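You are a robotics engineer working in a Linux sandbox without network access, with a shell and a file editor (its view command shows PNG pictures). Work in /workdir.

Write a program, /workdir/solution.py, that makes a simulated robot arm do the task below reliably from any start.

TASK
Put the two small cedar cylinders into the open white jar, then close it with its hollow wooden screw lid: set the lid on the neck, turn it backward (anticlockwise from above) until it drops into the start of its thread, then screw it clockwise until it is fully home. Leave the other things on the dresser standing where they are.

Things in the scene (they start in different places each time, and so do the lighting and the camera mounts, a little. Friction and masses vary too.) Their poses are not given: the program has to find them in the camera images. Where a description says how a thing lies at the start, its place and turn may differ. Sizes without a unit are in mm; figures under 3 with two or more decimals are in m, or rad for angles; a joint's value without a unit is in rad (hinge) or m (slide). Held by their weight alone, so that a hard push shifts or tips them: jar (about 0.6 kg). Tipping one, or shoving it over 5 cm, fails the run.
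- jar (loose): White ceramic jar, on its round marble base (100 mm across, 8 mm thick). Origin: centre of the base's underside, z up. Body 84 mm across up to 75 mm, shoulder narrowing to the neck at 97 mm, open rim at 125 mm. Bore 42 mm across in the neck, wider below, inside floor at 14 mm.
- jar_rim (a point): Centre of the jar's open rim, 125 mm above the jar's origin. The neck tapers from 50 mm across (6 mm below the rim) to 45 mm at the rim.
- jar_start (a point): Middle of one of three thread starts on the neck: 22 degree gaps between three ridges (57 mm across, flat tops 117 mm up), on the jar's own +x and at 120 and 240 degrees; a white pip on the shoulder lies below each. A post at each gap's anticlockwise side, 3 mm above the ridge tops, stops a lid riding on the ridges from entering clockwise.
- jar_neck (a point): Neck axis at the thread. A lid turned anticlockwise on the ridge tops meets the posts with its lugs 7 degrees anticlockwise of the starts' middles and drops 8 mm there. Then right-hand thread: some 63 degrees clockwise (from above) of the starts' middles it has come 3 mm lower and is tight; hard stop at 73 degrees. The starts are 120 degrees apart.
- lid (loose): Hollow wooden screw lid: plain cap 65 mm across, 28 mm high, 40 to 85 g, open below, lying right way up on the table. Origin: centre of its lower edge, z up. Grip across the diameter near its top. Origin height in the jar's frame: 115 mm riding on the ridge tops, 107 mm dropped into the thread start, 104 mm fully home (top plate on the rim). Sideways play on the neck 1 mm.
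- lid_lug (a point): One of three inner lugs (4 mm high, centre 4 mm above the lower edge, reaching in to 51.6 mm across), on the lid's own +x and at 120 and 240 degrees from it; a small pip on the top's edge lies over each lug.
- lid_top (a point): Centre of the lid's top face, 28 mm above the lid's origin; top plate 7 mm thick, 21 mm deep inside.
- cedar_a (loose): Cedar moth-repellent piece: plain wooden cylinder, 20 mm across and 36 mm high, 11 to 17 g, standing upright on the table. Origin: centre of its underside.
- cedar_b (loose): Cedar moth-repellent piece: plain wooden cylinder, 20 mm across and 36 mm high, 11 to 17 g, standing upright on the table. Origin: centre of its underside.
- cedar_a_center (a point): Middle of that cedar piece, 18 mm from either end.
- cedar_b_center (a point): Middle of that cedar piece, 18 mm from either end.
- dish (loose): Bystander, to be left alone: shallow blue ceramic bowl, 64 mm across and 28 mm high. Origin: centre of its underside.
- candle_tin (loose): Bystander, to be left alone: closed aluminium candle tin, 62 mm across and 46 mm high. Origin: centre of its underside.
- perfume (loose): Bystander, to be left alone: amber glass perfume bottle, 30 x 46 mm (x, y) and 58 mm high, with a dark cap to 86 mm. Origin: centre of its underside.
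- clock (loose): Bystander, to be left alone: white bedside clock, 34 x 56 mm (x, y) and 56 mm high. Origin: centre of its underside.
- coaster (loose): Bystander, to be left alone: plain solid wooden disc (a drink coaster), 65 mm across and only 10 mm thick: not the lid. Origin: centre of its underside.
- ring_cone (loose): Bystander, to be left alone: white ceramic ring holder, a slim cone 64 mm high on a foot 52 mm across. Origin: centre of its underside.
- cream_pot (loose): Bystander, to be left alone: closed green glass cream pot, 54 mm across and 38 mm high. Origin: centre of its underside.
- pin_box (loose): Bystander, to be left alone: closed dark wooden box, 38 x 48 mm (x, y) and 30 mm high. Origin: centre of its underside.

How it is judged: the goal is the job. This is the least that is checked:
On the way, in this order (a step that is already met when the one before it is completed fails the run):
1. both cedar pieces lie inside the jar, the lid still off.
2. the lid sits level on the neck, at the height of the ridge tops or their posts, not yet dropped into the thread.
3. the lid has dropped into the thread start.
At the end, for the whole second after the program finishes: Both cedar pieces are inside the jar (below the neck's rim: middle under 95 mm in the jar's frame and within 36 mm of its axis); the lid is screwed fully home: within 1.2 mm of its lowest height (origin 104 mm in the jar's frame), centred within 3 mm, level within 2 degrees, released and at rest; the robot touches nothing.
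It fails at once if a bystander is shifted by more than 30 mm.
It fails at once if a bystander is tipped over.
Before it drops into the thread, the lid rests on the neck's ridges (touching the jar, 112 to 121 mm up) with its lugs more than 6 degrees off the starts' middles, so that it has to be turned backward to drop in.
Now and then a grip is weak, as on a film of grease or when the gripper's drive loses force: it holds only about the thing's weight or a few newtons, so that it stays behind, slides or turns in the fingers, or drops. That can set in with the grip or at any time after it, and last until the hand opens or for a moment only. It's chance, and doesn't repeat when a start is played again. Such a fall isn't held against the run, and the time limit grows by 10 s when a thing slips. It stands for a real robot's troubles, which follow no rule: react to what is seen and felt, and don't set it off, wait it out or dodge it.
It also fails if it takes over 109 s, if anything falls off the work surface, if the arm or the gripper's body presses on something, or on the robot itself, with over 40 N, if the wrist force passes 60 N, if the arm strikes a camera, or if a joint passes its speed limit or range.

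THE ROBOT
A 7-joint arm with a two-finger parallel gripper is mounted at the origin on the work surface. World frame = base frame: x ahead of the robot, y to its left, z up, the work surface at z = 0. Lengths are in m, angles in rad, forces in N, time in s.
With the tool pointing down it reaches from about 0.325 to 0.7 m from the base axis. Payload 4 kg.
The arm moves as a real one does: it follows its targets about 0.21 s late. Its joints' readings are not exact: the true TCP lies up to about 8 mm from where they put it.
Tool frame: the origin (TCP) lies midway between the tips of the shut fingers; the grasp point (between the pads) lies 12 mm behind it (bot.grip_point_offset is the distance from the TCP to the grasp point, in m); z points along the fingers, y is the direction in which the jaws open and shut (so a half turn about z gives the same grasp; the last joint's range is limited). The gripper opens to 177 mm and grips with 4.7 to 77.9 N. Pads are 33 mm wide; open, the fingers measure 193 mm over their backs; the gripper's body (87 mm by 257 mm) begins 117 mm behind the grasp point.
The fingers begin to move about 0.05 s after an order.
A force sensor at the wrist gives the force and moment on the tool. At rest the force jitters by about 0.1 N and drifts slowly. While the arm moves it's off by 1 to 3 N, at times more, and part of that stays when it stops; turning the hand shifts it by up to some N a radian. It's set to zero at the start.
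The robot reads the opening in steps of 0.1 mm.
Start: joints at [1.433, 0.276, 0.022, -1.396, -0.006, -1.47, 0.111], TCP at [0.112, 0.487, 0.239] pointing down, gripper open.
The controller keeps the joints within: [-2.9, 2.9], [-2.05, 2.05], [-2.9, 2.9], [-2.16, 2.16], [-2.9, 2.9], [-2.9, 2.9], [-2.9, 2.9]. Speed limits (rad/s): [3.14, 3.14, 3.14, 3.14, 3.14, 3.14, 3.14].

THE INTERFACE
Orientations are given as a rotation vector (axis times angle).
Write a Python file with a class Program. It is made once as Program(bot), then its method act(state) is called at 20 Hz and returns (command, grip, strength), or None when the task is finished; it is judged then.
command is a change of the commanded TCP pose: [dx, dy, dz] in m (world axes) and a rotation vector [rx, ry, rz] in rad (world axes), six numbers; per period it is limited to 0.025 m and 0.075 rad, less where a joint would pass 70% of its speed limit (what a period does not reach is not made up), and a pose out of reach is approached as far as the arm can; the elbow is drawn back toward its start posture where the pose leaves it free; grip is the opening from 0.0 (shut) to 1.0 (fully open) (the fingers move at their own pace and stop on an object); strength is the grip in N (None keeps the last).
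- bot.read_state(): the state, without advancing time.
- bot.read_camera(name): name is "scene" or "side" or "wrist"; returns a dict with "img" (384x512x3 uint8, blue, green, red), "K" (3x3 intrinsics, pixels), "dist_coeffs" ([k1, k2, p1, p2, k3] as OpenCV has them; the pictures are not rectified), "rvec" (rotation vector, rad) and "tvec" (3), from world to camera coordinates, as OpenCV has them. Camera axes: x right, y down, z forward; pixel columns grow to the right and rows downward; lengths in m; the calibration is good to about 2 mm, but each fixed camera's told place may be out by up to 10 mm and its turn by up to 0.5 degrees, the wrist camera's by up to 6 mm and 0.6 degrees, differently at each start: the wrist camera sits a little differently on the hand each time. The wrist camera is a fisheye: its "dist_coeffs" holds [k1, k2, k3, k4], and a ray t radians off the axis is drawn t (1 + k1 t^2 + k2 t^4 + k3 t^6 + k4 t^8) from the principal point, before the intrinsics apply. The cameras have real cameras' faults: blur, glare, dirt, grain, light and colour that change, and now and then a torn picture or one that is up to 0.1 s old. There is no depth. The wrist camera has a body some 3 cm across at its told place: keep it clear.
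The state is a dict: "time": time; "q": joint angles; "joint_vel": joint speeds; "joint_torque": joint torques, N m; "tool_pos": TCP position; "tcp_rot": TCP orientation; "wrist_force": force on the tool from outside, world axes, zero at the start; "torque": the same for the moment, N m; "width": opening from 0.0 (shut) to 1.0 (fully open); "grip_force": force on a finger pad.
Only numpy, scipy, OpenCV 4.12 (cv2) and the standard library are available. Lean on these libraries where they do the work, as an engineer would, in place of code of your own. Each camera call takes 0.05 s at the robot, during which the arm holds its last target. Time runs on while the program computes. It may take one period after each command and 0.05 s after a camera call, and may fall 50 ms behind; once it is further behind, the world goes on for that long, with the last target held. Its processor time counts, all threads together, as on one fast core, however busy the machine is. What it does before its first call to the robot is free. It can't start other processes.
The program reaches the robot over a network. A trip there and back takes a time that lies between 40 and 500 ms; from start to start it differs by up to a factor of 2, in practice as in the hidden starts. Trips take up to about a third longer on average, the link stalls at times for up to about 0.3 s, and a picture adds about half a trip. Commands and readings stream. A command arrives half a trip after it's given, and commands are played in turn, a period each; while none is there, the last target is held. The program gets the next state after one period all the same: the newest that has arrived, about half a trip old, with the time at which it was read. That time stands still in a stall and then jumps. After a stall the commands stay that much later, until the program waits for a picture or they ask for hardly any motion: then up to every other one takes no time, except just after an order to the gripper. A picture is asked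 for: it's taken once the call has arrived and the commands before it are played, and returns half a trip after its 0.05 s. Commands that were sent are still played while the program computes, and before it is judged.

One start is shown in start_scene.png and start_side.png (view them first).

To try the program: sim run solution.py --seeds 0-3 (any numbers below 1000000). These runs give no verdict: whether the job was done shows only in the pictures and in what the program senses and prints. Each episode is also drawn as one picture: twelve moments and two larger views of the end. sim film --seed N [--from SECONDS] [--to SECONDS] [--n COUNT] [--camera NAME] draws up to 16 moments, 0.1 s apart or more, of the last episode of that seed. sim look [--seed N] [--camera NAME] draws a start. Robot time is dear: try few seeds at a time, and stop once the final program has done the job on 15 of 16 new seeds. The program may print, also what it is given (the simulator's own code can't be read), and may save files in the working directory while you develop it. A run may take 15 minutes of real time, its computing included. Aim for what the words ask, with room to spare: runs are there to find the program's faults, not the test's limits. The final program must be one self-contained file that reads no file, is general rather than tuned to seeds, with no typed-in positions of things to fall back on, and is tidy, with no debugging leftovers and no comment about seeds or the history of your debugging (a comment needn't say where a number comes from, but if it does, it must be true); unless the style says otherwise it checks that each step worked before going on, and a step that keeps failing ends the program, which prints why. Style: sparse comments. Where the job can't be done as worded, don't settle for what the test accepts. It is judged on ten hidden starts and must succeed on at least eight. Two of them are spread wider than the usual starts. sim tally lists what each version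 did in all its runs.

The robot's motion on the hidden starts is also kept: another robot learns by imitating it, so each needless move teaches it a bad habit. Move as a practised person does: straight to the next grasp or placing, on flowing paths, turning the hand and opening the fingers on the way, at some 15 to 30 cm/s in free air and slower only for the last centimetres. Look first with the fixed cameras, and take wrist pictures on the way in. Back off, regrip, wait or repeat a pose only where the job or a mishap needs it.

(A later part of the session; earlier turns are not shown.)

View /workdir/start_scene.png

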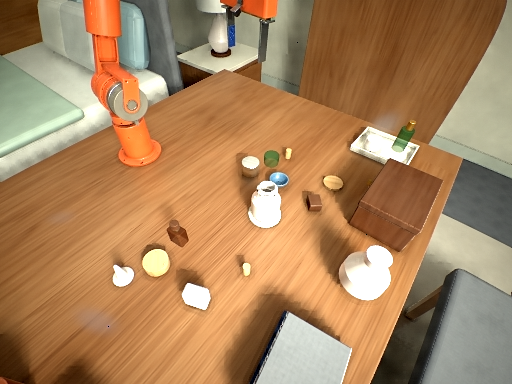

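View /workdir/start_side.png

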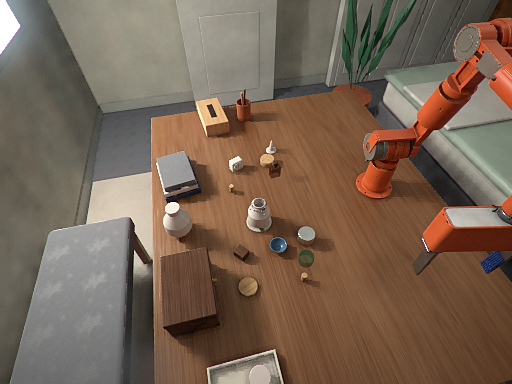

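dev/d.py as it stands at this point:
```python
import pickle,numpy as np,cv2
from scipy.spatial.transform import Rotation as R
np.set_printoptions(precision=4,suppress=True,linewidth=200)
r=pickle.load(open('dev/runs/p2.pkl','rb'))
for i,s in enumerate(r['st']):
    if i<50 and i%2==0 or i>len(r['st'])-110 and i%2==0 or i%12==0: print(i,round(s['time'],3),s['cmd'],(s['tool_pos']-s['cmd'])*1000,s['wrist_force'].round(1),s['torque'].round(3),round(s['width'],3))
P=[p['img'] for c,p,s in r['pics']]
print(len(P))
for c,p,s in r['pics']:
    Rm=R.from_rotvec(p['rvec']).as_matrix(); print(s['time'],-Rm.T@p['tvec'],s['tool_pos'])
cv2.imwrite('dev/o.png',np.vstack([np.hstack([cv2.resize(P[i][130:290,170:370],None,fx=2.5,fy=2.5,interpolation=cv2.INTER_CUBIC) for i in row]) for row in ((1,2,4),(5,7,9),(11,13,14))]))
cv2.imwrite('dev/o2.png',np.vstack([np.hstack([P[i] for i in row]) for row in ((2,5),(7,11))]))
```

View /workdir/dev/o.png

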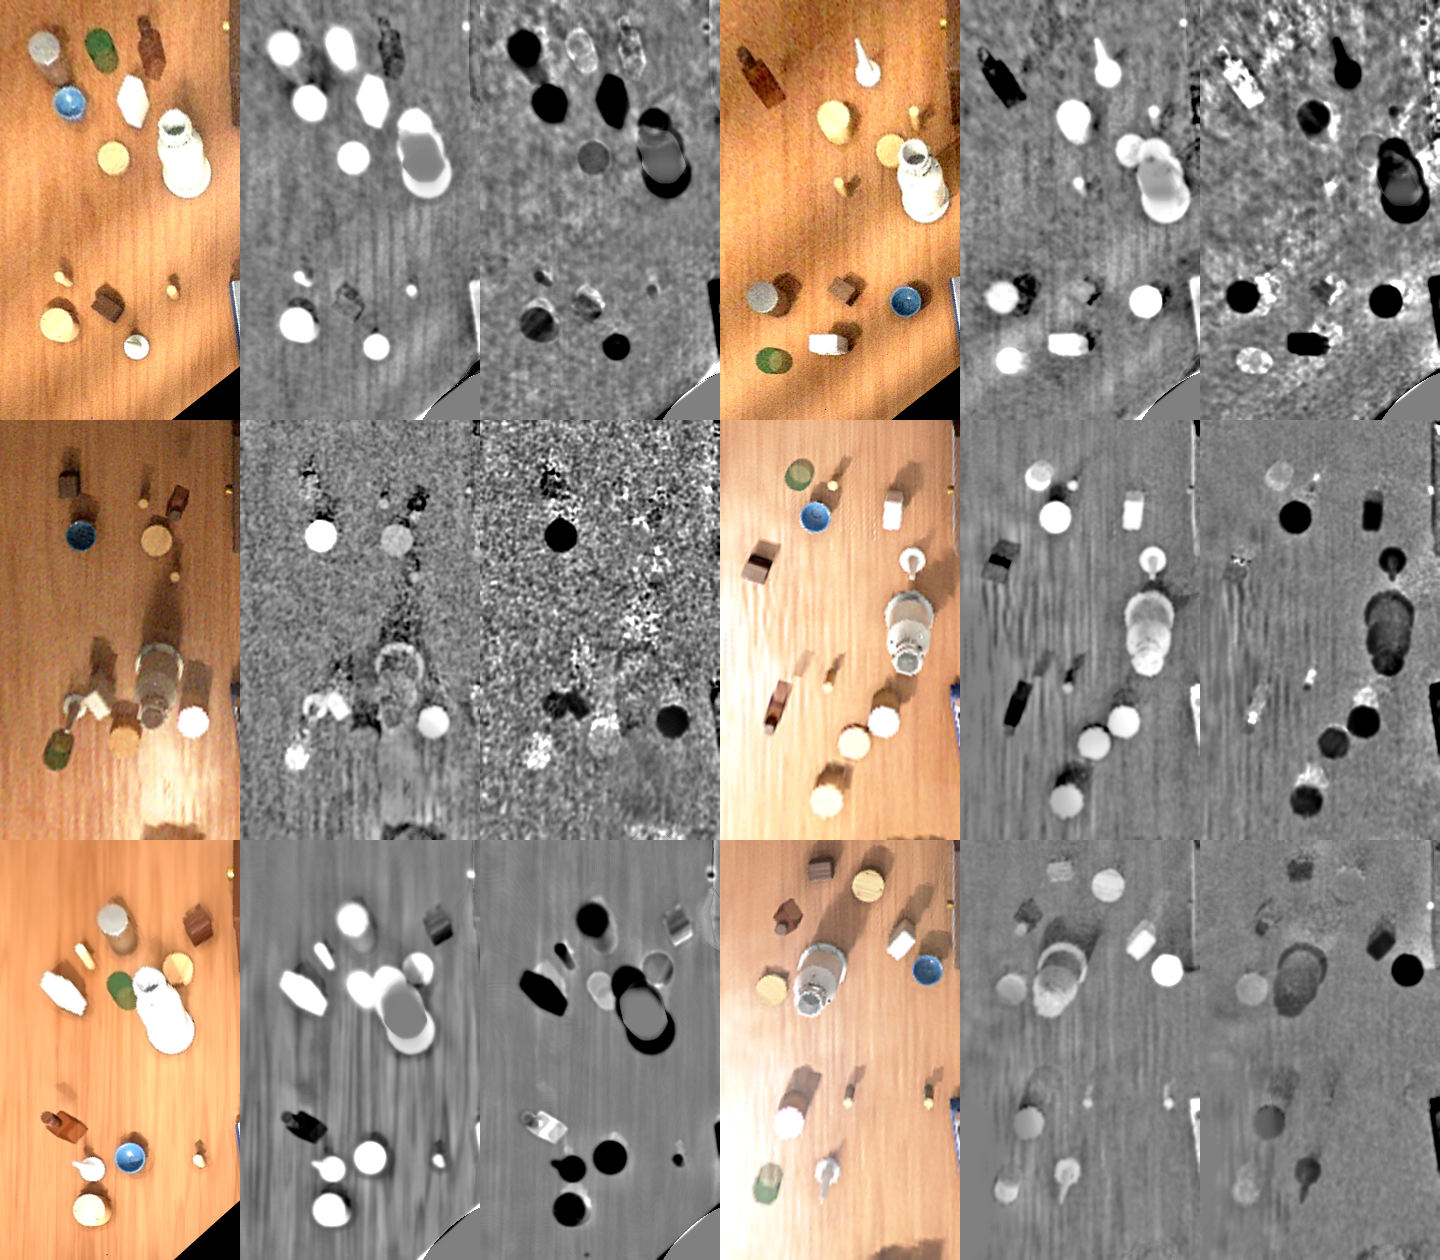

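```bash
cd /workdir; cat > dev/vis.py <<'E'
import cv2
import numpy as np
from scipy.spatial.transform import Rotation

# Outlines as stacks of (radius, height) circles.
JAR = np.array([(0.050, 0.0), (0.050, 0.008), (0.042, 0.075), (0.0285, 0.117), (0.0225, 0.125)])
LID = np.array([(0.0325, 0.0), (0.0325, 0.028)])
COASTER = np.array([(0.0325, 0.0), (0.0325, 0.010)])
CEDAR = np.array([(0.010, 0.0), (0.010, 0.036)])
REACH = (0.29, 0.735)
CELL = 0.003
GRID = np.stack(np.meshgrid(np.arange(0.15, 0.74, CELL), np.arange(-0.5, 0.5, CELL), [0.0], indexing="ij"), -1)[:, :, 0].astype(np.float32)
IN_REACH = (np.hypot(GRID[..., 0], GRID[..., 1]) > REACH[0]) & (np.hypot(GRID[..., 0], GRID[..., 1]) < REACH[1])

# Weights on log (blue, green, red).
PALE = (0.0, 1.25, -1.0)
WHITE = (0.6, 0.5, -1.0)
BRIGHT = (0.2, 0.5, 0.3)


def heading(angle):
    return np.stack([np.cos(angle), np.sin(angle)], -1)


def spokes(n):
    return heading(np.arange(n) * 2 * np.pi / n).astype(np.float32)


class View:
    """A picture redrawn as if its camera looked straight down, so level circles stay circles."""

    def __init__(self, pic, low, high, cell, fisheye=False, shift=0.0):
        turn = Rotation.from_rotvec(pic["rvec"]).as_matrix()
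        self.eye = -turn.T @ pic["tvec"] + shift
        self.focal = self.eye[2] / cell
        self.centre = (self.eye[:2] - low) / cell
        size = tuple(np.ceil((np.asarray(high) - low) / cell).astype(int))
        nadir = np.array([[self.focal, 0, -self.centre[0]], [0, self.focal, -self.centre[1]], [0, 0, -1]])
        lens = cv2.fisheye if fisheye else cv2
        u, v = lens.initUndistortRectifyMap(pic["K"], pic["dist_coeffs"], nadir @ turn.T, np.eye(3), size, cv2.CV_32FC1)
        img = pic["img"]
        smooth = cv2.medianBlur(img, 3)
        self.img = cv2.remap(img, u, v, cv2.INTER_CUBIC, borderMode=cv2.BORDER_REPLICATE)
        self.seen = ((u > 1) & (v > 1) & (u < img.shape[1] - 2) & (v < img.shape[0] - 2)).astype(np.float32)
        self.log = np.log(cv2.GaussianBlur(self.img.astype(np.float32), (0, 0), 1.0) + 20)
        self.channels = {}

    def channel(self, weights):
        if weights not in self.channels:
            self.channels[weights] = self.log @ np.float32(weights)
        return self.channels[weights]

    def pixel(self, points):
        points = np.asarray(points, np.float32)
        eye = np.float32(self.eye)
        scale = np.float32(self.focal) / (eye[2] - points[..., 2:])
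        return (points[..., :2] - eye[:2]) * scale + np.float32(self.centre)

    @staticmethod
    def sample(image, pixels):
        flat = np.ascontiguousarray(pixels, np.float32).reshape(-1, pixels.shape[-2], 2)
        parts = [cv2.remap(image, flat[i:i + 30000], None, cv2.INTER_LINEAR) for i in range(0, len(flat), 30000)]
        return np.concatenate(parts).reshape(pixels.shape[:-1] + image.shape[2:])

    def outline(self, shape, places, normals):
        best = reach = None
        for radius, height in np.float32(shape):
            top = places + np.float32([0, 0, height])
            scale = np.float32(self.focal) / (np.float32(self.eye[2]) - top[..., None, 2:])
            ring = self.pixel(top)[..., None, :] + radius * scale * normals
            out = ring[..., 0] * normals[:, 0] + ring[..., 1] * normals[:, 1]
            if best is None:
                best, reach = ring, out
            else:
                best = np.where((out > reach)[..., None], ring, best)
                reach = np.maximum(out, reach)
        return best

    def contrast(self, shape, places, weights, level, gap=1.5, n=24):
        normals = spokes(n)
        edge = self.outline(shape, np.float32(places), normals)
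        image = self.channel(weights)
        step = self.sample(image, edge - gap * normals) - self.sample(image, edge + gap * normals)
        return (np.tanh(step / level) * self.sample(self.seen, edge)).mean(-1)

    def colour(self, place, radius):
        ring = np.concatenate([spokes(12) * radius * k for k in (0.4, 0.7, 1.0)])
        pts = np.c_[ring, np.zeros(len(ring))] + place
        return np.median(self.sample(self.log, self.pixel(pts)), 0)


def climb(score, start, span, rounds=3, n=5):
    """Coarse-to-fine grid search for the maximum of score near start."""
    best, span = np.array(start, float), np.array(span, float)
    axes = [np.linspace(-1, 1, n) if s else [0.0] for s in span]
    unit = np.stack(np.meshgrid(*axes), -1).reshape(-1, len(span))
    for _ in range(rounds):
        trial = best + unit * span
        value = score(trial)
        best = trial[value.argmax()]
        span = span * min(0.5, 3 / (n - 1))
        if n > 5:
            n = 5
            unit = np.stack(np.meshgrid(*[np.linspace(-1, 1, n) if s else [0.0] for s in span]), -1).reshape(-1, len(span))
    return best, float(value.max())


def peaks(score, count, apart):
    score, found = np.where(IN_REACH, score, -np.inf), []
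    for _ in range(count):
        i = np.unravel_index(score.argmax(), score.shape)
        found.append((GRID[i].astype(float), float(score[i])))
        score[np.linalg.norm(GRID - GRID[i], axis=-1) < apart] = -np.inf
    return found
E
cat > dev/t1.py <<'E'
import sys,time;sys.path.insert(0,'dev')
from vis import *
import pickle,glob
np.set_printoptions(precision=3,suppress=True,linewidth=200)
F=sorted(glob.glob('dev/data/s*.pkl'))
for f in F:
    r=pickle.load(open(f,'rb'));t=time.process_time()
    V=[View(r['pics'][c][1],(0.05,-0.7),(0.82,0.7),0.002) for c in (0,1)]
    o=[]
    for v in V:
        s=v.contrast(JAR,GRID,WHITE,0.15,gap=2.5)
        pk=peaks(s,2,0.06)
        p,q=climb(lambda P:v.contrast(JAR,P,WHITE,0.3,n=48),pk[0][0],(0.004,.004,0))
        o.append((p,pk[0][1],pk[1][1]))
    print(f[-7:-4],o[0][0][:2],(o[1][0]-o[0][0])[:2],np.array([o[0][1:],o[1][1:]]).ravel(),round(time.process_time()-t,2))
E
python3 dev/t1.py
```

```text
000 [0.647 0.097] [ 0.001 -0.001] [0.996 0.659 0.991 0.451] 1.08
001 [ 0.612 -0.041] [-0.005 -0.001] [0.98  0.604 0.993 0.484] 0.69
002 [0.554 0.086] [ 0.002 -0.002] [0.858 0.494 0.976 0.427] 0.65
003 [ 0.522 -0.011] [0.018 0.005] [1.    0.458 0.997 0.483] 0.6
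004 [0.627 0.147] [ 0.006 -0.003] [0.948 0.435 0.977 0.546] 0.86
005 [ 0.585 -0.098] [ 0.008 -0.004] [0.999 0.43  0.699 0.493] 0.66
006 [0.543 0.081] [ 0.002 -0.002] [0.999 0.598 0.996 0.488] 0.69
007 [0.655 0.003] [0.002 0.001] [0.915 0.494 0.996 0.536] 0.62
008 [0.576 0.001] [0.012 0.009] [0.999 0.52  0.948 0.425] 0.69
009 [ 0.541 -0.028] [-0.002  0.004] [0.998 0.555 0.916 0.444] 0.69
010 [0.61  0.063] [-0.015 -0.009] [0.974 0.525 0.974 0.467] 0.89
011 [ 0.577 -0.044] [ 0.016 -0.003] [0.982 0.614 0.719 0.367] 0.68
012 [0.454 0.083] [-0.004  0.002] [0.998 0.439 0.997 0.395] 0.71
013 [ 0.55  -0.043] [-0.001 -0.008] [0.999 0.518 0.992 0.509] 0.71
014 [0.685 0.044] [ 0.011 -0.012] [0.993 0.473 0.99  0.418] 0.75
015 [ 0.532 -0.043] [-0.004  0.006] [0.997 0.431 0.898 0.391] 0.69
016 [ 0.581 -0.105] [ 0.003 -0.016] [0.989 0.489 0.938 0.512] 0.64
017 [0.483 0.136] [-0.006  0.01 ] [0.998 0.515 0.96  0.431] 0.66
018 [0.52  0.071] [-0.006 -0.012] [0.997 0.432 0.981 0.506] 0.65
019 [ 0.593 -0.027] [ 0.019 -0.008] [0.997 0.609 0.822 0.442] 0.76
```

```bash
cd /workdir; cat > dev/t2.py <<'E'
import sys,time;sys.path.insert(0,'dev')
from vis import *
import pickle,glob
np.set_printoptions(precision=3,suppress=True,linewidth=200)
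F=sorted(glob.glob('dev/data/s*.pkl'))
T=[]
def dil(s,k): return cv2.dilate(s,cv2.getStructuringElement(cv2.MORPH_ELLIPSE,(k,k)))
for f in F:
    r=pickle.load(open(f,'rb'));t=time.process_time()
    V=[View(r['pics'][c][1],(0.05,-0.7),(0.82,0.7),0.002) for c in (0,1)]
    o=[]
    for v in V:
        G=GRID[::2,::2]
        s=np.where(IN_REACH[::2,::2],v.contrast(JAR,G,WHITE,0.15,gap=2.5),-1)
        p,q=climb(lambda P:v.contrast(JAR,P,WHITE,0.3,n=48),G[np.unravel_index(s.argmax(),s.shape)],(0.006,.006,0))
        o.append(p)
    jar=(o[0]+o[1])/2
    for v,p in zip(V,o): v.eye=v.eye+jar-p
    S=[v.contrast(LID[1:],GRID,PALE,0.12,n=16) for v in V]
    print(f[-7:-4])
    for p,s in peaks(dil(S[0],7)+dil(S[1],7),6,0.05):
        L=[climb(lambda P:v.contrast(LID,P,PALE,0.2,n=36)+v.contrast(LID[1:],P,PALE,0.2,n=36),p,(0.014,.014,0),n=9) for v in V]
        K=[climb(lambda P:v.contrast(COASTER,P,PALE,0.2,n=36)+v.contrast(COASTER[1:],P,PALE,0.2,n=36),p,(0.02,.02,0),n=11) for v in V]
        c=[v.colour(l[0]+[0,0,.028],.024) for v,l in zip(V,L)]
        if s>1.0: print('   ',p[:2],'%.2f'%s,'lid',np.array([l[1] for l in L]),'%.0f'%(1e3*np.linalg.norm(L[0][0]-L[1][0])),'co',np.array([l[1] for l in K]),'%.0f'%(1e3*np.linalg.norm(K[0][0]-K[1][0])),'G-B,R-G',np.array([[a[1]-a[0],a[2]-a[1]] for a in c]).ravel())
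E
python3 dev/t2.py
```

```text
000
    [0.411 0.217] 1.98 lid [1.38  1.442] 5 co [1.733 1.917] 36 G-B,R-G [-0.188 -0.341 -0.237 -0.33 ]
    [ 0.387 -0.227] 1.81 lid [1.536 0.948] 12 co [1.613 1.315] 18 G-B,R-G [0.244 0.    0.24  0.153]
    [0.501 0.121] 1.71 lid [1.426 1.154] 27 co [1.769 1.596] 4 G-B,R-G [0.311 0.015 0.243 0.174]
    [0.369 0.31 ] 1.45 lid [1.394 1.704] 35 co [0.544 1.903] 39 G-B,R-G [ 0.086  0.03   0.013 -0.004]
    [0.471 0.328] 1.21 lid [0.96  0.788] 1 co [1.061 0.854] 29 G-B,R-G [ 0.497 -0.257  0.355  0.011]
    [0.537 0.214] 1.09 lid [1.067 0.732] 20 co [1.069 0.831] 44 G-B,R-G [0.    0.    0.022 0.005]
001
    [ 0.393 -0.209] 1.98 lid [1.317 1.363] 4 co [1.783 1.79 ] 24 G-B,R-G [-0.216 -0.381 -0.241 -0.353]
    [0.54  0.166] 1.96 lid [1.465 1.368] 3 co [1.627 1.838] 28 G-B,R-G [0.343 0.006 0.218 0.015]
    [0.66  0.193] 1.94 lid [1.423 1.528] 23 co [1.45  1.853] 53 G-B,R-G [ 0.08  -0.021  0.013 -0.041]
    [0.585 0.283] 1.32 lid [1.018 0.818] 7 co [1.112 0.921] 27 G-B,R-G [ 0.409 -0.313  0.331 -0.055]
    [ 0.513 -0.323] 1.21 lid [0.861 1.168] 14 co [0.968 0.998] 41 G-B,R-G [ 0.011 -0.     0.029  0.016]
    [0.513 0.04 ] 1.21 lid [0.451 1.282] 17 co [1.415 1.631] 0 G-B,R-G [0.388 0.112 0.251 0.018]
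002
    [ 0.297 -0.257] 1.84 lid [1.41  1.298] 24 co [1.777 1.283] 10 G-B,R-G [0.21  0.    0.36  0.114]
    [ 0.615 -0.137] 1.77 lid [1.66  0.945] 27 co [1.898 0.149] 30 G-B,R-G [ 0.  0.  0. -0.]
    [ 0.396 -0.188] 1.74 lid [1.495 0.609] 2 co [1.684 1.371] 27 G-B,R-G [0.187 0.    0.356 0.123]
    [0.522 0.187] 1.60 lid [0.842 1.315] 4 co [0.934 1.931] 26 G-B,R-G [ 0.049  0.028 -0.155 -0.246]
    [0.372 0.163] 1.00 lid [0.602 0.919] 10 co [0.72  1.039] 12 G-B,R-G [0.001 0.001 0.158 0.038]
003
    [ 0.528 -0.17 ] 1.99 lid [1.693 1.447] 18 co [1.881 1.797] 44 G-B,R-G [ 0.058 -0.028  0.     0.   ]
    [0.384 0.277] 1.98 lid [1.356 1.447] 4 co [1.704 1.922] 34 G-B,R-G [-0.173 -0.351 -0.273 -0.418]
    [0.387 0.178] 1.73 lid [1.453 1.168] 3 co [1.414 1.594] 26 G-B,R-G [0.417 0.096 0.281 0.189]
    [0.645 0.316] 1.35 lid [1.216 1.174] 29 co [1.534 1.687] 3 G-B,R-G [0.428 0.176 0.285 0.194]
    [ 0.408 -0.188] 1.26 lid [1.337 0.776] 28 co [1.475 0.615] 34 G-B,R-G [0.001 0.    0.04  0.062]
004
    [0.519 0.172] 1.99 lid [1.395 1.379] 3 co [1.799 1.88 ] 28 G-B,R-G [-0.276 -0.339 -0.225 -0.357]
    [ 0.402 -0.269] 1.86 lid [1.357 1.109] 22 co [1.701 1.046] 5 G-B,R-G [0.362 0.253 0.252 0.022]
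    [0.366 0.157] 1.84 lid [1.395 1.399] 25 co [1.349 1.729] 55 G-B,R-G [ 0.039  0.083  0.002 -0.012]
    [ 0.624 -0.245] 1.31 lid [1.707 0.3  ] 17 co [1.638 0.542] 21 G-B,R-G [0.356 0.248 0.149 0.007]
    [ 0.543 -0.17 ] 1.13 lid [0.913 0.51 ] 2 co [1.104 0.501] 22 G-B,R-G [ 0.455 -0.013  0.274 -0.103]
005
    [0.429 0.181] 1.97 lid [1.281 1.408] 4 co [1.666 1.804] 34 G-B,R-G [-0.232 -0.378 -0.137 -0.185]
    [ 0.657 -0.185] 1.96 lid [1.799 1.163] 17 co [1.947 1.414] 39 G-B,R-G [0. 0. 0. 0.]
    [0.588 0.163] 1.72 lid [1.405 1.155] 25 co [1.741 1.617] 3 G-B,R-G [0.312 0.144 0.383 0.262]
    [ 0.513 -0.233] 1.40 lid [1.6  0.42] 18 co [1.79  0.557] 17 G-B,R-G [0.32  0.057 0.352 0.266]
    [ 0.375 -0.26 ] 1.11 lid [0.962 0.489] 11 co [1.069 0.486] 16 G-B,R-G [ 0.529 -0.089  0.446  0.094]
    [ 0.549 -0.062] 1.06 lid [1.006 0.339] 5 co [1.042 0.538] 34 G-B,R-G [0.057 0.027 0.265 0.291]
006
    [ 0.375 -0.152] 1.99 lid [1.654 1.574] 13 co [1.835 1.749] 43 G-B,R-G [ 0.052  0.023  0.013 -0.024]
    [0.429 0.322] 1.97 lid [1.289 1.433] 4 co [1.694 1.969] 25 G-B,R-G [-0.201 -0.296 -0.283 -0.36 ]
    [ 0.495 -0.167] 1.93 lid [1.754 1.201] 6 co [1.752 1.672] 19 G-B,R-G [0.28  0.002 0.242 0.078]
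    [ 0.366 -0.248] 1.39 lid [1.334 0.843] 2 co [1.482 1.016] 21 G-B,R-G [0.    0.    0.018 0.022]
    [0.663 0.283] 1.11 lid [0.45  1.142] 6 co [1.421 1.562] 2 G-B,R-G [0.389 0.264 0.277 0.207]
    [0.534 0.292] 1.04 lid [0.716 0.651] 7 co [0.793 0.712] 26 G-B,R-G [ 0.458 -0.104  0.394  0.08 ]
007
    [ 0.603 -0.185] 1.98 lid [1.635 1.364] 18 co [1.9 1.5] 43 G-B,R-G [ 0.039 -0.009  0.     0.   ]
    [0.462 0.214] 1.97 lid [1.385 1.272] 6 co [1.717 1.815] 27 G-B,R-G [-0.192 -0.311 -0.25  -0.293]
    [ 0.483 -0.359] 1.87 lid [1.579 0.87 ] 5 co [1.867 1.247] 17 G-B,R-G [0.308 0.011 0.042 0.   ]
    [ 0.546 -0.248] 1.51 lid [1.395 1.162] 27 co [1.89  1.289] 1 G-B,R-G [0.313 0.005 0.063 0.   ]
    [0.432 0.301] 1.13 lid [0.649 0.637] 9 co [0.857 0.715] 28 G-B,R-G [ 0.613 -0.1    0.274  0.069]
    [ 0.642 -0.065] 1.00 lid [0.22  1.126] 11 co [0.29 1.02] 36 G-B,R-G [0.392 0.301 0.044 0.053]
008
    [ 0.636 -0.176] 1.95 lid [1.63  1.261] 8 co [1.93  1.347] 18 G-B,R-G [-0.241 -0.314 -0.222 -0.19 ]
    [ 0.438 -0.059] 1.84 lid [1.647 0.84 ] 19 co [1.83  1.066] 49 G-B,R-G [0.043 0.    0.    0.   ]
    [ 0.543 -0.194] 1.82 lid [1.584 0.835] 8 co [1.889 1.069] 18 G-B,R-G [0.225 0.    0.153 0.086]
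    [0.519 0.322] 1.64 lid [1.346 0.882] 24 co [1.513 1.252] 8 G-B,R-G [0.389 0.086 0.239 0.203]
    [0.618 0.304] 1.12 lid [1.008 0.784] 14 co [1.099 0.833] 41 G-B,R-G [0.003 0.    0.039 0.008]
    [0.57 0.16] 1.03 lid [0.671 0.644] 3 co [0.706 0.701] 28 G-B,R-G [ 0.554 -0.023  0.206  0.046]
009
    [0.528 0.208] 1.94 lid [1.274 1.346] 4 co [1.573 1.696] 30 G-B,R-G [-0.261 -0.308 -0.164 -0.146]
    [0.387 0.31 ] 1.73 lid [1.251 1.463] 26 co [0.952 1.75 ] 49 G-B,R-G [ 0.055  0.019 -0.019 -0.044]
    [ 0.552 -0.143] 1.41 lid [1.742 0.395] 6 co [1.793 0.463] 19 G-B,R-G [0.312 0.002 0.169 0.113]
    [0.657 0.262] 1.26 lid [1.307 0.922] 27 co [1.608 1.167] 4 G-B,R-G [0.358 0.158 0.249 0.164]
    [0.507 0.328] 1.26 lid [1.477 0.839] 19 co [1.003 0.964] 23 G-B,R-G [ 0.     0.     0.04  -0.035]
010
    [ 0.522 -0.224] 1.95 lid [1.5   1.292] 1 co [1.9   1.498] 27 G-B,R-G [-0.23  -0.336 -0.226 -0.296]
    [0.489 0.253] 1.95 lid [1.373 1.528] 18 co [1.395 1.932] 47 G-B,R-G [ 0.06   0.037  0.015 -0.065]
    [ 0.438 -0.329] 1.90 lid [1.587 1.137] 2 co [1.71  1.543] 27 G-B,R-G [0.029 0.    0.209 0.078]
    [0.384 0.115] 1.20 lid [0.904 1.089] 6 co [0.944 1.238] 33 G-B,R-G [ 0.     0.     0.064 -0.022]
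    [0.618 0.202] 1.08 lid [0.402 0.855] 8 co [1.125 1.128] 5 G-B,R-G [0.382 0.352 0.24  0.182]
011
    [0.492 0.187] 1.79 lid [1.498 1.019] 7 co [1.495 1.625] 20 G-B,R-G [0.376 0.168 0.25  0.146]
    [ 0.612 -0.173] 1.64 lid [1.58  0.526] 19 co [1.883 0.702] 43 G-B,R-G [0.061 0.02  0.    0.   ]
    [ 0.492 -0.155] 1.57 lid [1.456 0.532] 2 co [1.909 0.796] 23 G-B,R-G [-0.246 -0.352 -0.161 -0.098]
    [0.594 0.145] 1.28 lid [0.952 0.838] 8 co [1.126 0.921] 12 G-B,R-G [ 0.531 -0.035  0.24  -0.069]
    [0.579 0.055] 1.27 lid [1.072 0.891] 5 co [1.026 1.076] 29 G-B,R-G [0.113 0.034 0.075 0.025]
    [0.537 0.286] 1.17 lid [1.411 0.702] 29 co [1.556 1.807] 6 G-B,R-G [0.377 0.202 0.227 0.053]
012
    [ 0.432 -0.179] 1.98 lid [1.374 1.342] 3 co [1.799 1.778] 27 G-B,R-G [-0.234 -0.354 -0.202 -0.388]
    [0.465 0.196] 1.97 lid [1.53  1.599] 19 co [1.546 1.826] 48 G-B,R-G [ 0.019  0.001  0.001 -0.002]
    [0.612 0.316] 1.88 lid [1.239 1.37 ] 10 co [1.415 1.695] 18 G-B,R-G [0.303 0.137 0.287 0.114]
    [ 0.423 -0.278] 1.76 lid [1.038 0.745] 18 co [1.476 0.956] 6 G-B,R-G [0.294 0.079 0.299 0.146]
    [0.648 0.124] 1.27 lid [0.712 0.958] 14 co [0.806 1.075] 15 G-B,R-G [ 0.3    0.027  0.392 -0.105]
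    [ 0.54  -0.152] 1.17 lid [0.935 1.305] 20 co [0.989 1.125] 41 G-B,R-G [ 0.002  0.002  0.04  -0.051]
013
    [0.498 0.286] 1.99 lid [1.319 1.382] 8 co [1.739 1.95 ] 23 G-B,R-G [-0.276 -0.301 -0.295 -0.361]
    [0.597 0.073] 1.94 lid [1.406 1.142] 5 co [1.777 1.618] 22 G-B,R-G [0.28  0.001 0.274 0.145]
    [0.354 0.196] 1.89 lid [1.27  1.334] 18 co [1.203 1.776] 46 G-B,R-G [0.037 0.017 0.    0.   ]
    [ 0.408 -0.32 ] 1.23 lid [1.02  0.691] 26 co [1.391 0.693] 42 G-B,R-G [ 0.001  0.001  0.006 -0.011]
    [0.621 0.295] 1.20 lid [0.486 1.031] 8 co [1.53  1.531] 6 G-B,R-G [0.356 0.149 0.293 0.168]
014
    [ 0.648 -0.188] 1.99 lid [1.549 1.404] 6 co [1.928 1.608] 20 G-B,R-G [-0.21  -0.364 -0.231 -0.271]
    [0.501 0.184] 1.75 lid [1.511 1.065] 3 co [1.472 1.632] 25 G-B,R-G [0.193 0.    0.185 0.049]
    [ 0.363 -0.188] 1.41 lid [1.406 0.355] 16 co [1.545 0.255] 54 G-B,R-G [0.084 0.019 0.    0.   ]
    [0.612 0.148] 1.29 lid [0.417 1.165] 12 co [1.315 1.565] 2 G-B,R-G [0.449 0.227 0.243 0.084]
    [ 0.486 -0.287] 1.10 lid [0.876 1.063] 7 co [0.991 0.885] 42 G-B,R-G [0.    0.001 0.002 0.006]
015
    [ 0.642 -0.197] 1.98 lid [1.575 1.274] 4 co [1.922 1.647] 21 G-B,R-G [-0.239 -0.346 -0.251 -0.235]
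    [0.435 0.37 ] 1.79 lid [1.224 1.133] 1 co [1.169 1.624] 26 G-B,R-G [0.35  0.174 0.262 0.156]
    [0.414 0.157] 1.76 lid [0.986 1.268] 20 co [0.939 1.846] 49 G-B,R-G [0.071 0.093 0.    0.   ]
    [ 0.531 -0.173] 1.21 lid [1.266 0.513] 27 co [1.665 0.511] 3 G-B,R-G [0.363 0.194 0.193 0.164]
    [ 0.423 -0.167] 1.16 lid [0.887 0.986] 22 co [0.856 0.96 ] 38 G-B,R-G [0.002 0.001 0.02  0.035]
016
    [ 0.384 -0.215] 1.95 lid [1.38  1.459] 20 co [1.601 1.403] 44 G-B,R-G [0.01  0.027 0.    0.   ]
    [0.387 0.118] 1.93 lid [1.194 1.386] 8 co [1.481 1.827] 24 G-B,R-G [-0.202 -0.229 -0.247 -0.353]
    [0.567 0.232] 1.85 lid [1.159 1.226] 5 co [1.208 1.844] 20 G-B,R-G [0.296 0.18  0.265 0.143]
    [0.42  0.271] 1.11 lid [1.117 0.333] 24 co [1.137 1.575] 7 G-B,R-G [0.311 0.204 0.288 0.195]
    [ 0.396 -0.317] 1.02 lid [0.695 1.19 ] 16 co [0.842 0.95 ] 52 G-B,R-G [ 0.017  0.014 -0.001  0.016]
017
    [0.69  0.142] 1.95 lid [1.347 1.367] 7 co [1.669 1.735] 24 G-B,R-G [-0.17  -0.302 -0.21  -0.289]
    [0.57  0.313] 1.87 lid [1.149 1.26 ] 4 co [1.368 1.798] 25 G-B,R-G [0.39  0.161 0.232 0.086]
    [ 0.411 -0.152] 1.54 lid [1.266 0.574] 17 co [1.386 0.707] 46 G-B,R-G [0.091 0.085 0.    0.   ]
    [0.639 0.214] 1.16 lid [1.114 0.741] 16 co [1.149 0.788] 42 G-B,R-G [0.106 0.001 0.015 0.007]
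    [0.381 0.079] 1.04 lid [1.176 0.474] 21 co [1.266 0.832] 2 G-B,R-G [0.431 0.197 0.168 0.119]
018
    [0.375 0.148] 1.98 lid [1.343 1.435] 4 co [1.705 1.772] 26 G-B,R-G [-0.226 -0.301 -0.301 -0.253]
    [0.615 0.214] 1.90 lid [1.203 1.523] 21 co [1.241 1.83 ] 52 G-B,R-G [ 0.083 -0.006  0.004 -0.011]
    [ 0.366 -0.317] 1.86 lid [1.602 1.011] 3 co [1.719 1.309] 25 G-B,R-G [0.267 0.    0.29  0.165]
    [ 0.42  -0.149] 1.58 lid [1.383 1.107] 27 co [1.771 0.969] 2 G-B,R-G [0.272 0.    0.303 0.203]
    [0.492 0.304] 1.29 lid [0.824 1.081] 14 co [0.825 1.01 ] 41 G-B,R-G [0.001 0.    0.054 0.01 ]
    [0.648 0.292] 1.28 lid [0.877 0.765] 10 co [1.041 0.892] 23 G-B,R-G [ 0.446 -0.254  0.315 -0.018]
019
    [0.495 0.181] 1.97 lid [1.53 1.41] 20 co [1.606 1.853] 53 G-B,R-G [0.012 0.003 0.    0.   ]
    [0.564 0.304] 1.79 lid [1.181 0.876] 4 co [1.315 1.468] 25 G-B,R-G [0.355 0.152 0.269 0.212]
    [ 0.534 -0.194] 1.70 lid [1.42  0.658] 3 co [1.891 0.967] 22 G-B,R-G [-0.22  -0.345 -0.264 -0.059]
    [ 0.504 -0.26 ] 1.20 lid [1.364 0.226] 23 co [1.784 0.19 ] 8 G-B,R-G [0.342 0.072 0.248 0.212]
```

```bash
cd /workdir; cat > dev/t3.py <<'E'
import sys,time;sys.path.insert(0,'dev')
from vis import *
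import pickle,glob
np.set_printoptions(precision=3,suppress=True,linewidth=200)
F=sorted(glob.glob('dev/data/s*.pkl'))
T=[]
def dil(s,k): return cv2.dilate(s,cv2.getStructuringElement(cv2.MORPH_ELLIPSE,(k,k)))
def blob(v,P):
    n=spokes(16); im=v.channel((0,1.4,-1.0))
    top=v.sample(cv2.GaussianBlur(im,(0,0),1.5),v.pixel(P+np.float32([0,0,.036])))
    out=v.sample(im,v.outline(CEDAR+(0.008,0),P,n))
    return top-np.partition(out,-2,axis=-1)[...,-2]
for f in F:
    r=pickle.load(open(f,'rb'));t=time.process_time()
    V=[View(r['pics'][c][1],(0.05,-0.7),(0.82,0.7),0.002) for c in (0,1)]
    o=[]
    for v in V:
        G=GRID[::2,::2]
        s=np.where(IN_REACH[::2,::2],v.contrast(JAR,G,WHITE,0.15,gap=2.5),-1)
        p,q=climb(lambda P:v.contrast(JAR,P,WHITE,0.3,n=48),G[np.unravel_index(s.argmax(),s.shape)],(0.006,.006,0))
        o.append(p)
    jar=(o[0]+o[1])/2
    for v,p in zip(V,o): v.eye=v.eye+jar-p
    S=[dil(np.tanh(np.maximum(blob(v,GRID),0)/0.2),5) for v in V]
    out=[]
    pk=peaks(S[0]+S[1],4,0.03)
    for p,s in pk:
        i=tuple(np.round((p[:2]-GRID[0,0,:2])/CELL).astype(int))
        out+=[p[:2],'%.2f %.2f |'%(S[0][i],S[1][i])]
        T.append(np.vstack([cv2.getRectSubPix(v.img,(45,45),tuple(v.pixel(p+[0,0,.036]).tolist())) for v in V]))
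    print(f[-7:-4],*out,round(time.process_time()-t,2))
T=[np.hstack(T[i:i+4]+[np.zeros((90,8,3),np.uint8)]) for i in range(0,len(T),4)]
cv2.imwrite('dev/o.png',cv2.resize(np.vstack([np.hstack(T[i:i+4]) for i in range(0,20,4)]),None,fx=2,fy=2))
E
python3 dev/t3.py
```

View /workdir/dev/o.png

```text
000 [ 0.399 -0.128] 0.99 0.95 | [0.411 0.238] 0.74 0.53 | [ 0.624 -0.158] 0.98 0.19 | [0.462 0.328] 0.28 0.71 | 0.66
001 [ 0.519 -0.08 ] 0.98 0.97 | [0.36  0.337] 0.97 0.96 | [ 0.42 -0.29] 0.88 0.70 | [ 0.42  -0.203] 0.63 0.77 | 0.34
002 [0.456 0.298] 0.99 0.86 | [ 0.627 -0.206] 0.99 0.00 | [0.597 0.115] 0.00 0.97 | [0.36  0.151] 0.00 0.94 | 0.32
003 [0.624 0.232] 0.98 0.86 | [0.381 0.298] 0.88 0.48 | [ 0.528 -0.254] 0.99 0.12 | [0.411 0.289] 0.54 0.50 | 0.32
004 [0.438 0.313] 0.97 0.92 | [ 0.531 -0.164] 0.83 0.42 | [0.516 0.187] 0.59 0.60 | [0.498 0.325] 0.00 0.89 | 0.33
005 [0.624 0.103] 0.98 0.90 | [0.555 0.25 ] 0.98 0.87 | [ 0.549 -0.05 ] 0.90 0.67 | [0.423 0.193] 0.77 0.71 | 0.34
006 [ 0.648 -0.209] 0.99 0.97 | [0.633 0.115] 0.97 0.86 | [0.42  0.331] 0.76 0.53 | [0.522 0.295] 0.73 0.32 | 0.34
007 [0.504 0.28 ] 0.99 0.95 | [ 0.489 -0.122] 0.98 0.64 | [0.48  0.223] 0.63 0.62 | [0.42  0.304] 0.66 0.35 | 0.33
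008 [ 0.465 -0.38 ] 0.99 0.91 | [0.528 0.238] 0.99 0.77 | [0.396 0.16 ] 0.73 0.57 | [ 0.66 -0.17] 0.33 0.62 | 0.31
009 [0.492 0.127] 0.99 0.81 | [ 0.414 -0.221] 0.99 0.80 | [ 0.519 -0.236] 0.67 0.52 | [0.525 0.22 ] 0.56 0.55 | 0.32
010 [0.429 0.199] 0.99 0.98 | [ 0.666 -0.23 ] 0.97 0.79 | [0.495 0.124] 0.83 0.62 | [ 0.516 -0.206] 0.23 0.79 | 0.31
011 [0.405 0.25 ] 0.97 0.86 | [ 0.438 -0.077] 0.99 0.57 | [0.588 0.145] 0.85 0.33 | [0.567 0.04 ] 0.00 0.89 | 0.32
012 [ 0.591 -0.098] 0.99 0.99 | [0.513 0.346] 0.98 0.90 | [0.645 0.118] 0.21 0.83 | [ 0.459 -0.176] 0.33 0.65 | 0.32
013 [ 0.471 -0.188] 0.99 0.79 | [ 0.51  -0.251] 0.79 0.94 | [0.441 0.19 ] 1.00 0.46 | [0.516 0.298] 0.64 0.62 | 0.31
014 [0.669 0.187] 0.98 0.95 | [0.519 0.046] 0.97 0.73 | [ 0.375 -0.311] 0.80 0.47 | [ 0.522 -0.173] 0.37 0.84 | 0.32
015 [ 0.426 -0.278] 0.86 0.92 | [0.591 0.07 ] 0.87 0.87 | [0.399 0.265] 0.89 0.71 | [0.507 0.022] 0.34 0.78 | 0.32
016 [ 0.288 -0.395] 0.88 0.90 | [0.627 0.181] 0.87 0.85 | [0.555 0.346] 0.80 0.89 | [ 0.552 -0.056] 0.50 0.87 | 0.33
017 [ 0.696 -0.113] 0.91 0.94 | [ 0.531 -0.113] 0.93 0.84 | [0.714 0.154] 0.58 0.55 | [0.528 0.139] 0.57 0.41 | 0.33
018 [ 0.444 -0.245] 0.98 0.87 | [0.537 0.16 ] 0.97 0.88 | [0.369 0.154] 0.68 0.86 | [0.399 0.166] 0.38 0.64 | 0.32
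019 [0.339 0.28 ] 0.98 0.84 | [ 0.363 -0.257] 0.91 0.76 | [ 0.54  -0.122] 0.98 0.62 | [0.624 0.025] 0.00 0.91 | 0.33
```

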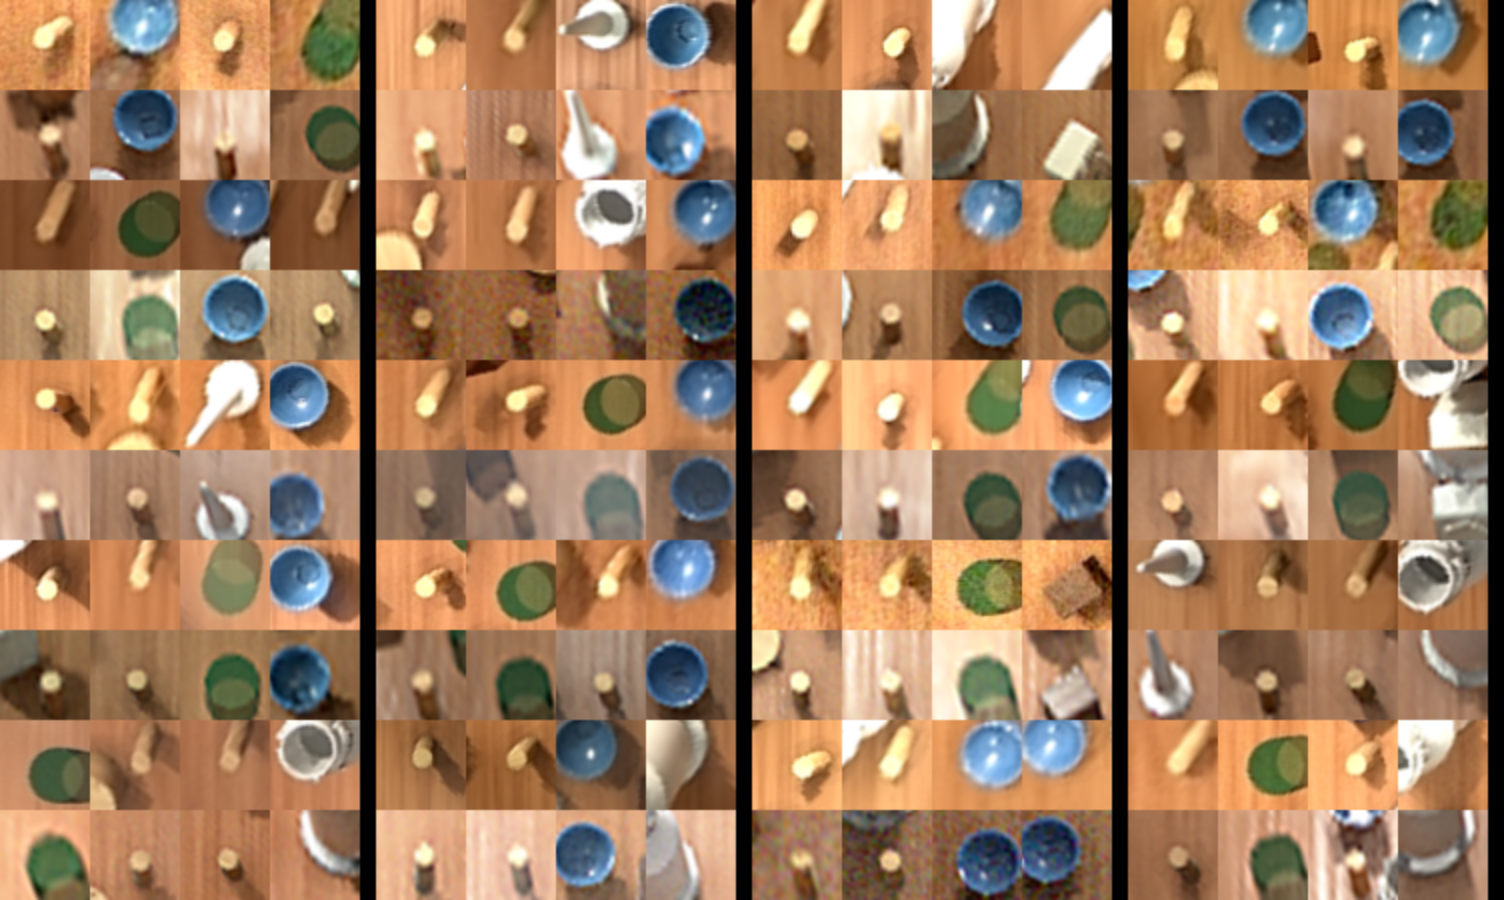

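```bash
cd /workdir; python3 - <<'E'
s=open('dev/t3.py').read()
a=s.index('def blob');b=s.index('for f in F')
s=s[:a]+'''def blob(v,P):
    small=cv2.resize(v.img,None,fx=1/8,fy=1/8,interpolation=cv2.INTER_AREA)
    bg=np.log(cv2.resize(cv2.medianBlur(small,13),v.img.shape[1::-1]).astype(np.float32)+20)
    n=spokes(16); w=np.float32((0,1.4,-1.0)); im=(v.log-bg)@w
    px=v.pixel(P+np.float32([0,0,.036]))
    L=v.sample(cv2.GaussianBlur(v.log,(0,0),1.5),px)
    top=(L-v.sample(bg,px))@w
    out=np.sort(v.sample(im,v.outline(CEDAR+(0.008,0),P,n)),axis=-1)
    gate=np.clip((L[...,1]-L[...,0])/0.16,0.2,1)*np.clip((L[...,2]-L[...,1]+0.06)/0.06,0,1)*np.clip((L[...,1]-v.sample(bg,px)[...,1])/0.08,0,1)
    return gate*np.tanh(np.maximum(top-out[...,-2]-np.maximum(out[...,-4],0),0)/.2)
'''+s[b:]
s=s.replace("np.tanh(np.maximum(blob(v,GRID),0)/0.2)","blob(v,GRID)")
open('dev/t3.py','w').write(s)
E
python3 dev/t3.py
cat > dev/g.py <<'E'
import pickle,numpy as np,cv2,glob
from scipy.spatial.transform import Rotation as R
T=[]
for i in (0,5,9):
    r=pickle.load(open(f'dev/data/s{i:03d}.pkl','rb'));_,p,st=r['pics'][2]
    Rt=R.from_rotvec(st['tcp_rot']).as_matrix()
    im=cv2.resize(p['img'][195:275,85:405],None,fx=5,fy=5,interpolation=cv2.INTER_CUBIC)
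    for sy in (-1,1):
        P=np.array([[x,sy*(.0885+dy),z] for x in (-.0165,.0165) for dy in (0,.008) for z in (0,-.02,-.04,-.06,-.08)]+[[.0435,sy*y,-.1285] for y in (0,.03,.06,.09)])@Rt.T+st['tool_pos']
        uv=cv2.fisheye.projectPoints(P[None],p['rvec'],p['tvec'],p['K'],p['dist_coeffs'])[0][0]
        for u,v in uv: cv2.circle(im,(int((u-85+.5)*5),int((v-195+.5)*5)),2,(0,255,0),-1)
    T.append(im)
cv2.imwrite('dev/o2.png',np.vstack(T))
E
python3 dev/g.py
```

View /workdir/dev/o2.png

```text
000 [ 0.399 -0.128] 0.98 0.95 | [ 0.615 -0.164] 0.98 0.00 | [ 0.519 -0.239] 0.00 0.56 | [0.678 0.142] 0.00 0.48 | 0.53
001 [0.363 0.334] 0.98 0.96 | [ 0.519 -0.077] 0.97 0.96 | [0.366 0.304] 0.64 0.00 | [ 0.546 -0.491] 0.06 0.42 | 0.39
002 [0.456 0.295] 0.99 0.83 | [ 0.627 -0.206] 0.99 0.00 | [0.597 0.121] 0.00 0.88 | [0.669 0.223] 0.00 0.78 | 0.4
003 [0.621 0.238] 0.98 0.81 | [ 0.528 -0.254] 0.99 0.00 | [ 0.471 -0.281] 0.00 0.31 | [ 0.456 -0.185] 0.00 0.27 | 0.41
004 [0.438 0.313] 0.97 0.90 | [0.498 0.325] 0.00 0.86 | [0.402 0.079] 0.32 0.00 | [ 0.444 -0.164] 0.00 0.23 | 0.37
005 [0.624 0.103] 0.98 0.91 | [0.558 0.247] 0.98 0.86 | [ 0.63  -0.068] 0.00 0.89 | [ 0.606 -0.038] 0.00 0.83 | 0.37
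006 [ 0.648 -0.209] 0.99 0.96 | [0.636 0.109] 0.97 0.87 | [ 0.522 -0.278] 0.00 0.39 | [0.369 0.433] 0.31 0.03 | 0.39
007 [0.504 0.28 ] 0.98 0.94 | [ 0.492 -0.122] 0.98 0.46 | [0.168 0.238] 0.75 0.02 | [0.15  0.265] 0.61 0.00 | 0.39
008 [ 0.465 -0.38 ] 0.99 0.90 | [0.528 0.238] 0.99 0.77 | [0.507 0.316] 0.44 0.00 | [ 0.636 -0.074] 0.07 0.22 | 0.39
009 [ 0.414 -0.221] 1.00 0.81 | [0.492 0.127] 0.98 0.81 | [0.309 0.388] 0.16 0.00 | [ 0.651 -0.158] 0.00 0.14 | 0.4
010 [0.426 0.199] 0.92 0.98 | [ 0.66  -0.233] 0.67 0.43 | [0.624 0.175] 0.45 0.00 | [ 0.414 -0.221] 0.00 0.37 | 0.4
011 [0.405 0.25 ] 0.97 0.86 | [ 0.438 -0.077] 0.99 0.27 | [0.42  0.223] 0.36 0.03 | [ 0.204 -0.452] 0.15 0.03 | 0.38
012 [ 0.591 -0.098] 0.99 0.99 | [0.513 0.346] 0.98 0.90 | [0.345 0.247] 0.50 0.00 | [ 0.543 -0.494] 0.15 0.12 | 0.38
013 [ 0.468 -0.185] 0.99 0.77 | [0.444 0.193] 0.99 0.38 | [ 0.639 -0.164] 0.00 0.33 | [ 0.591 -0.035] 0.00 0.27 | 0.39
014 [0.666 0.19 ] 0.98 0.95 | [0.522 0.046] 0.96 0.74 | [0.306 0.367] 0.52 0.04 | [0.291 0.484] 0.41 0.00 | 0.37
015 [0.591 0.07 ] 0.81 0.88 | [0.396 0.265] 0.90 0.73 | [ 0.432 -0.281] 0.39 0.41 | [ 0.39  -0.272] 0.00 0.51 | 0.35
016 [0.627 0.184] 0.88 0.84 | [0.558 0.346] 0.74 0.90 | [ 0.372 -0.335] 0.00 0.63 | [ 0.42  -0.353] 0.00 0.58 | 0.38
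017 [ 0.699 -0.119] 0.90 0.94 | [ 0.534 -0.113] 0.94 0.62 | [0.498 0.256] 0.40 0.00 | [ 0.501 -0.443] 0.00 0.25 | 0.36
018 [ 0.444 -0.242] 0.98 0.89 | [0.534 0.16 ] 0.97 0.85 | [ 0.177 -0.386] 0.00 0.55 | [ 0.564 -0.059] 0.00 0.49 | 0.36
019 [0.339 0.277] 0.98 0.85 | [ 0.537 -0.122] 0.98 0.54 | [ 0.417 -0.473] 0.00 0.23 | [0.627 0.028] 0.00 0.22 | 0.38
```

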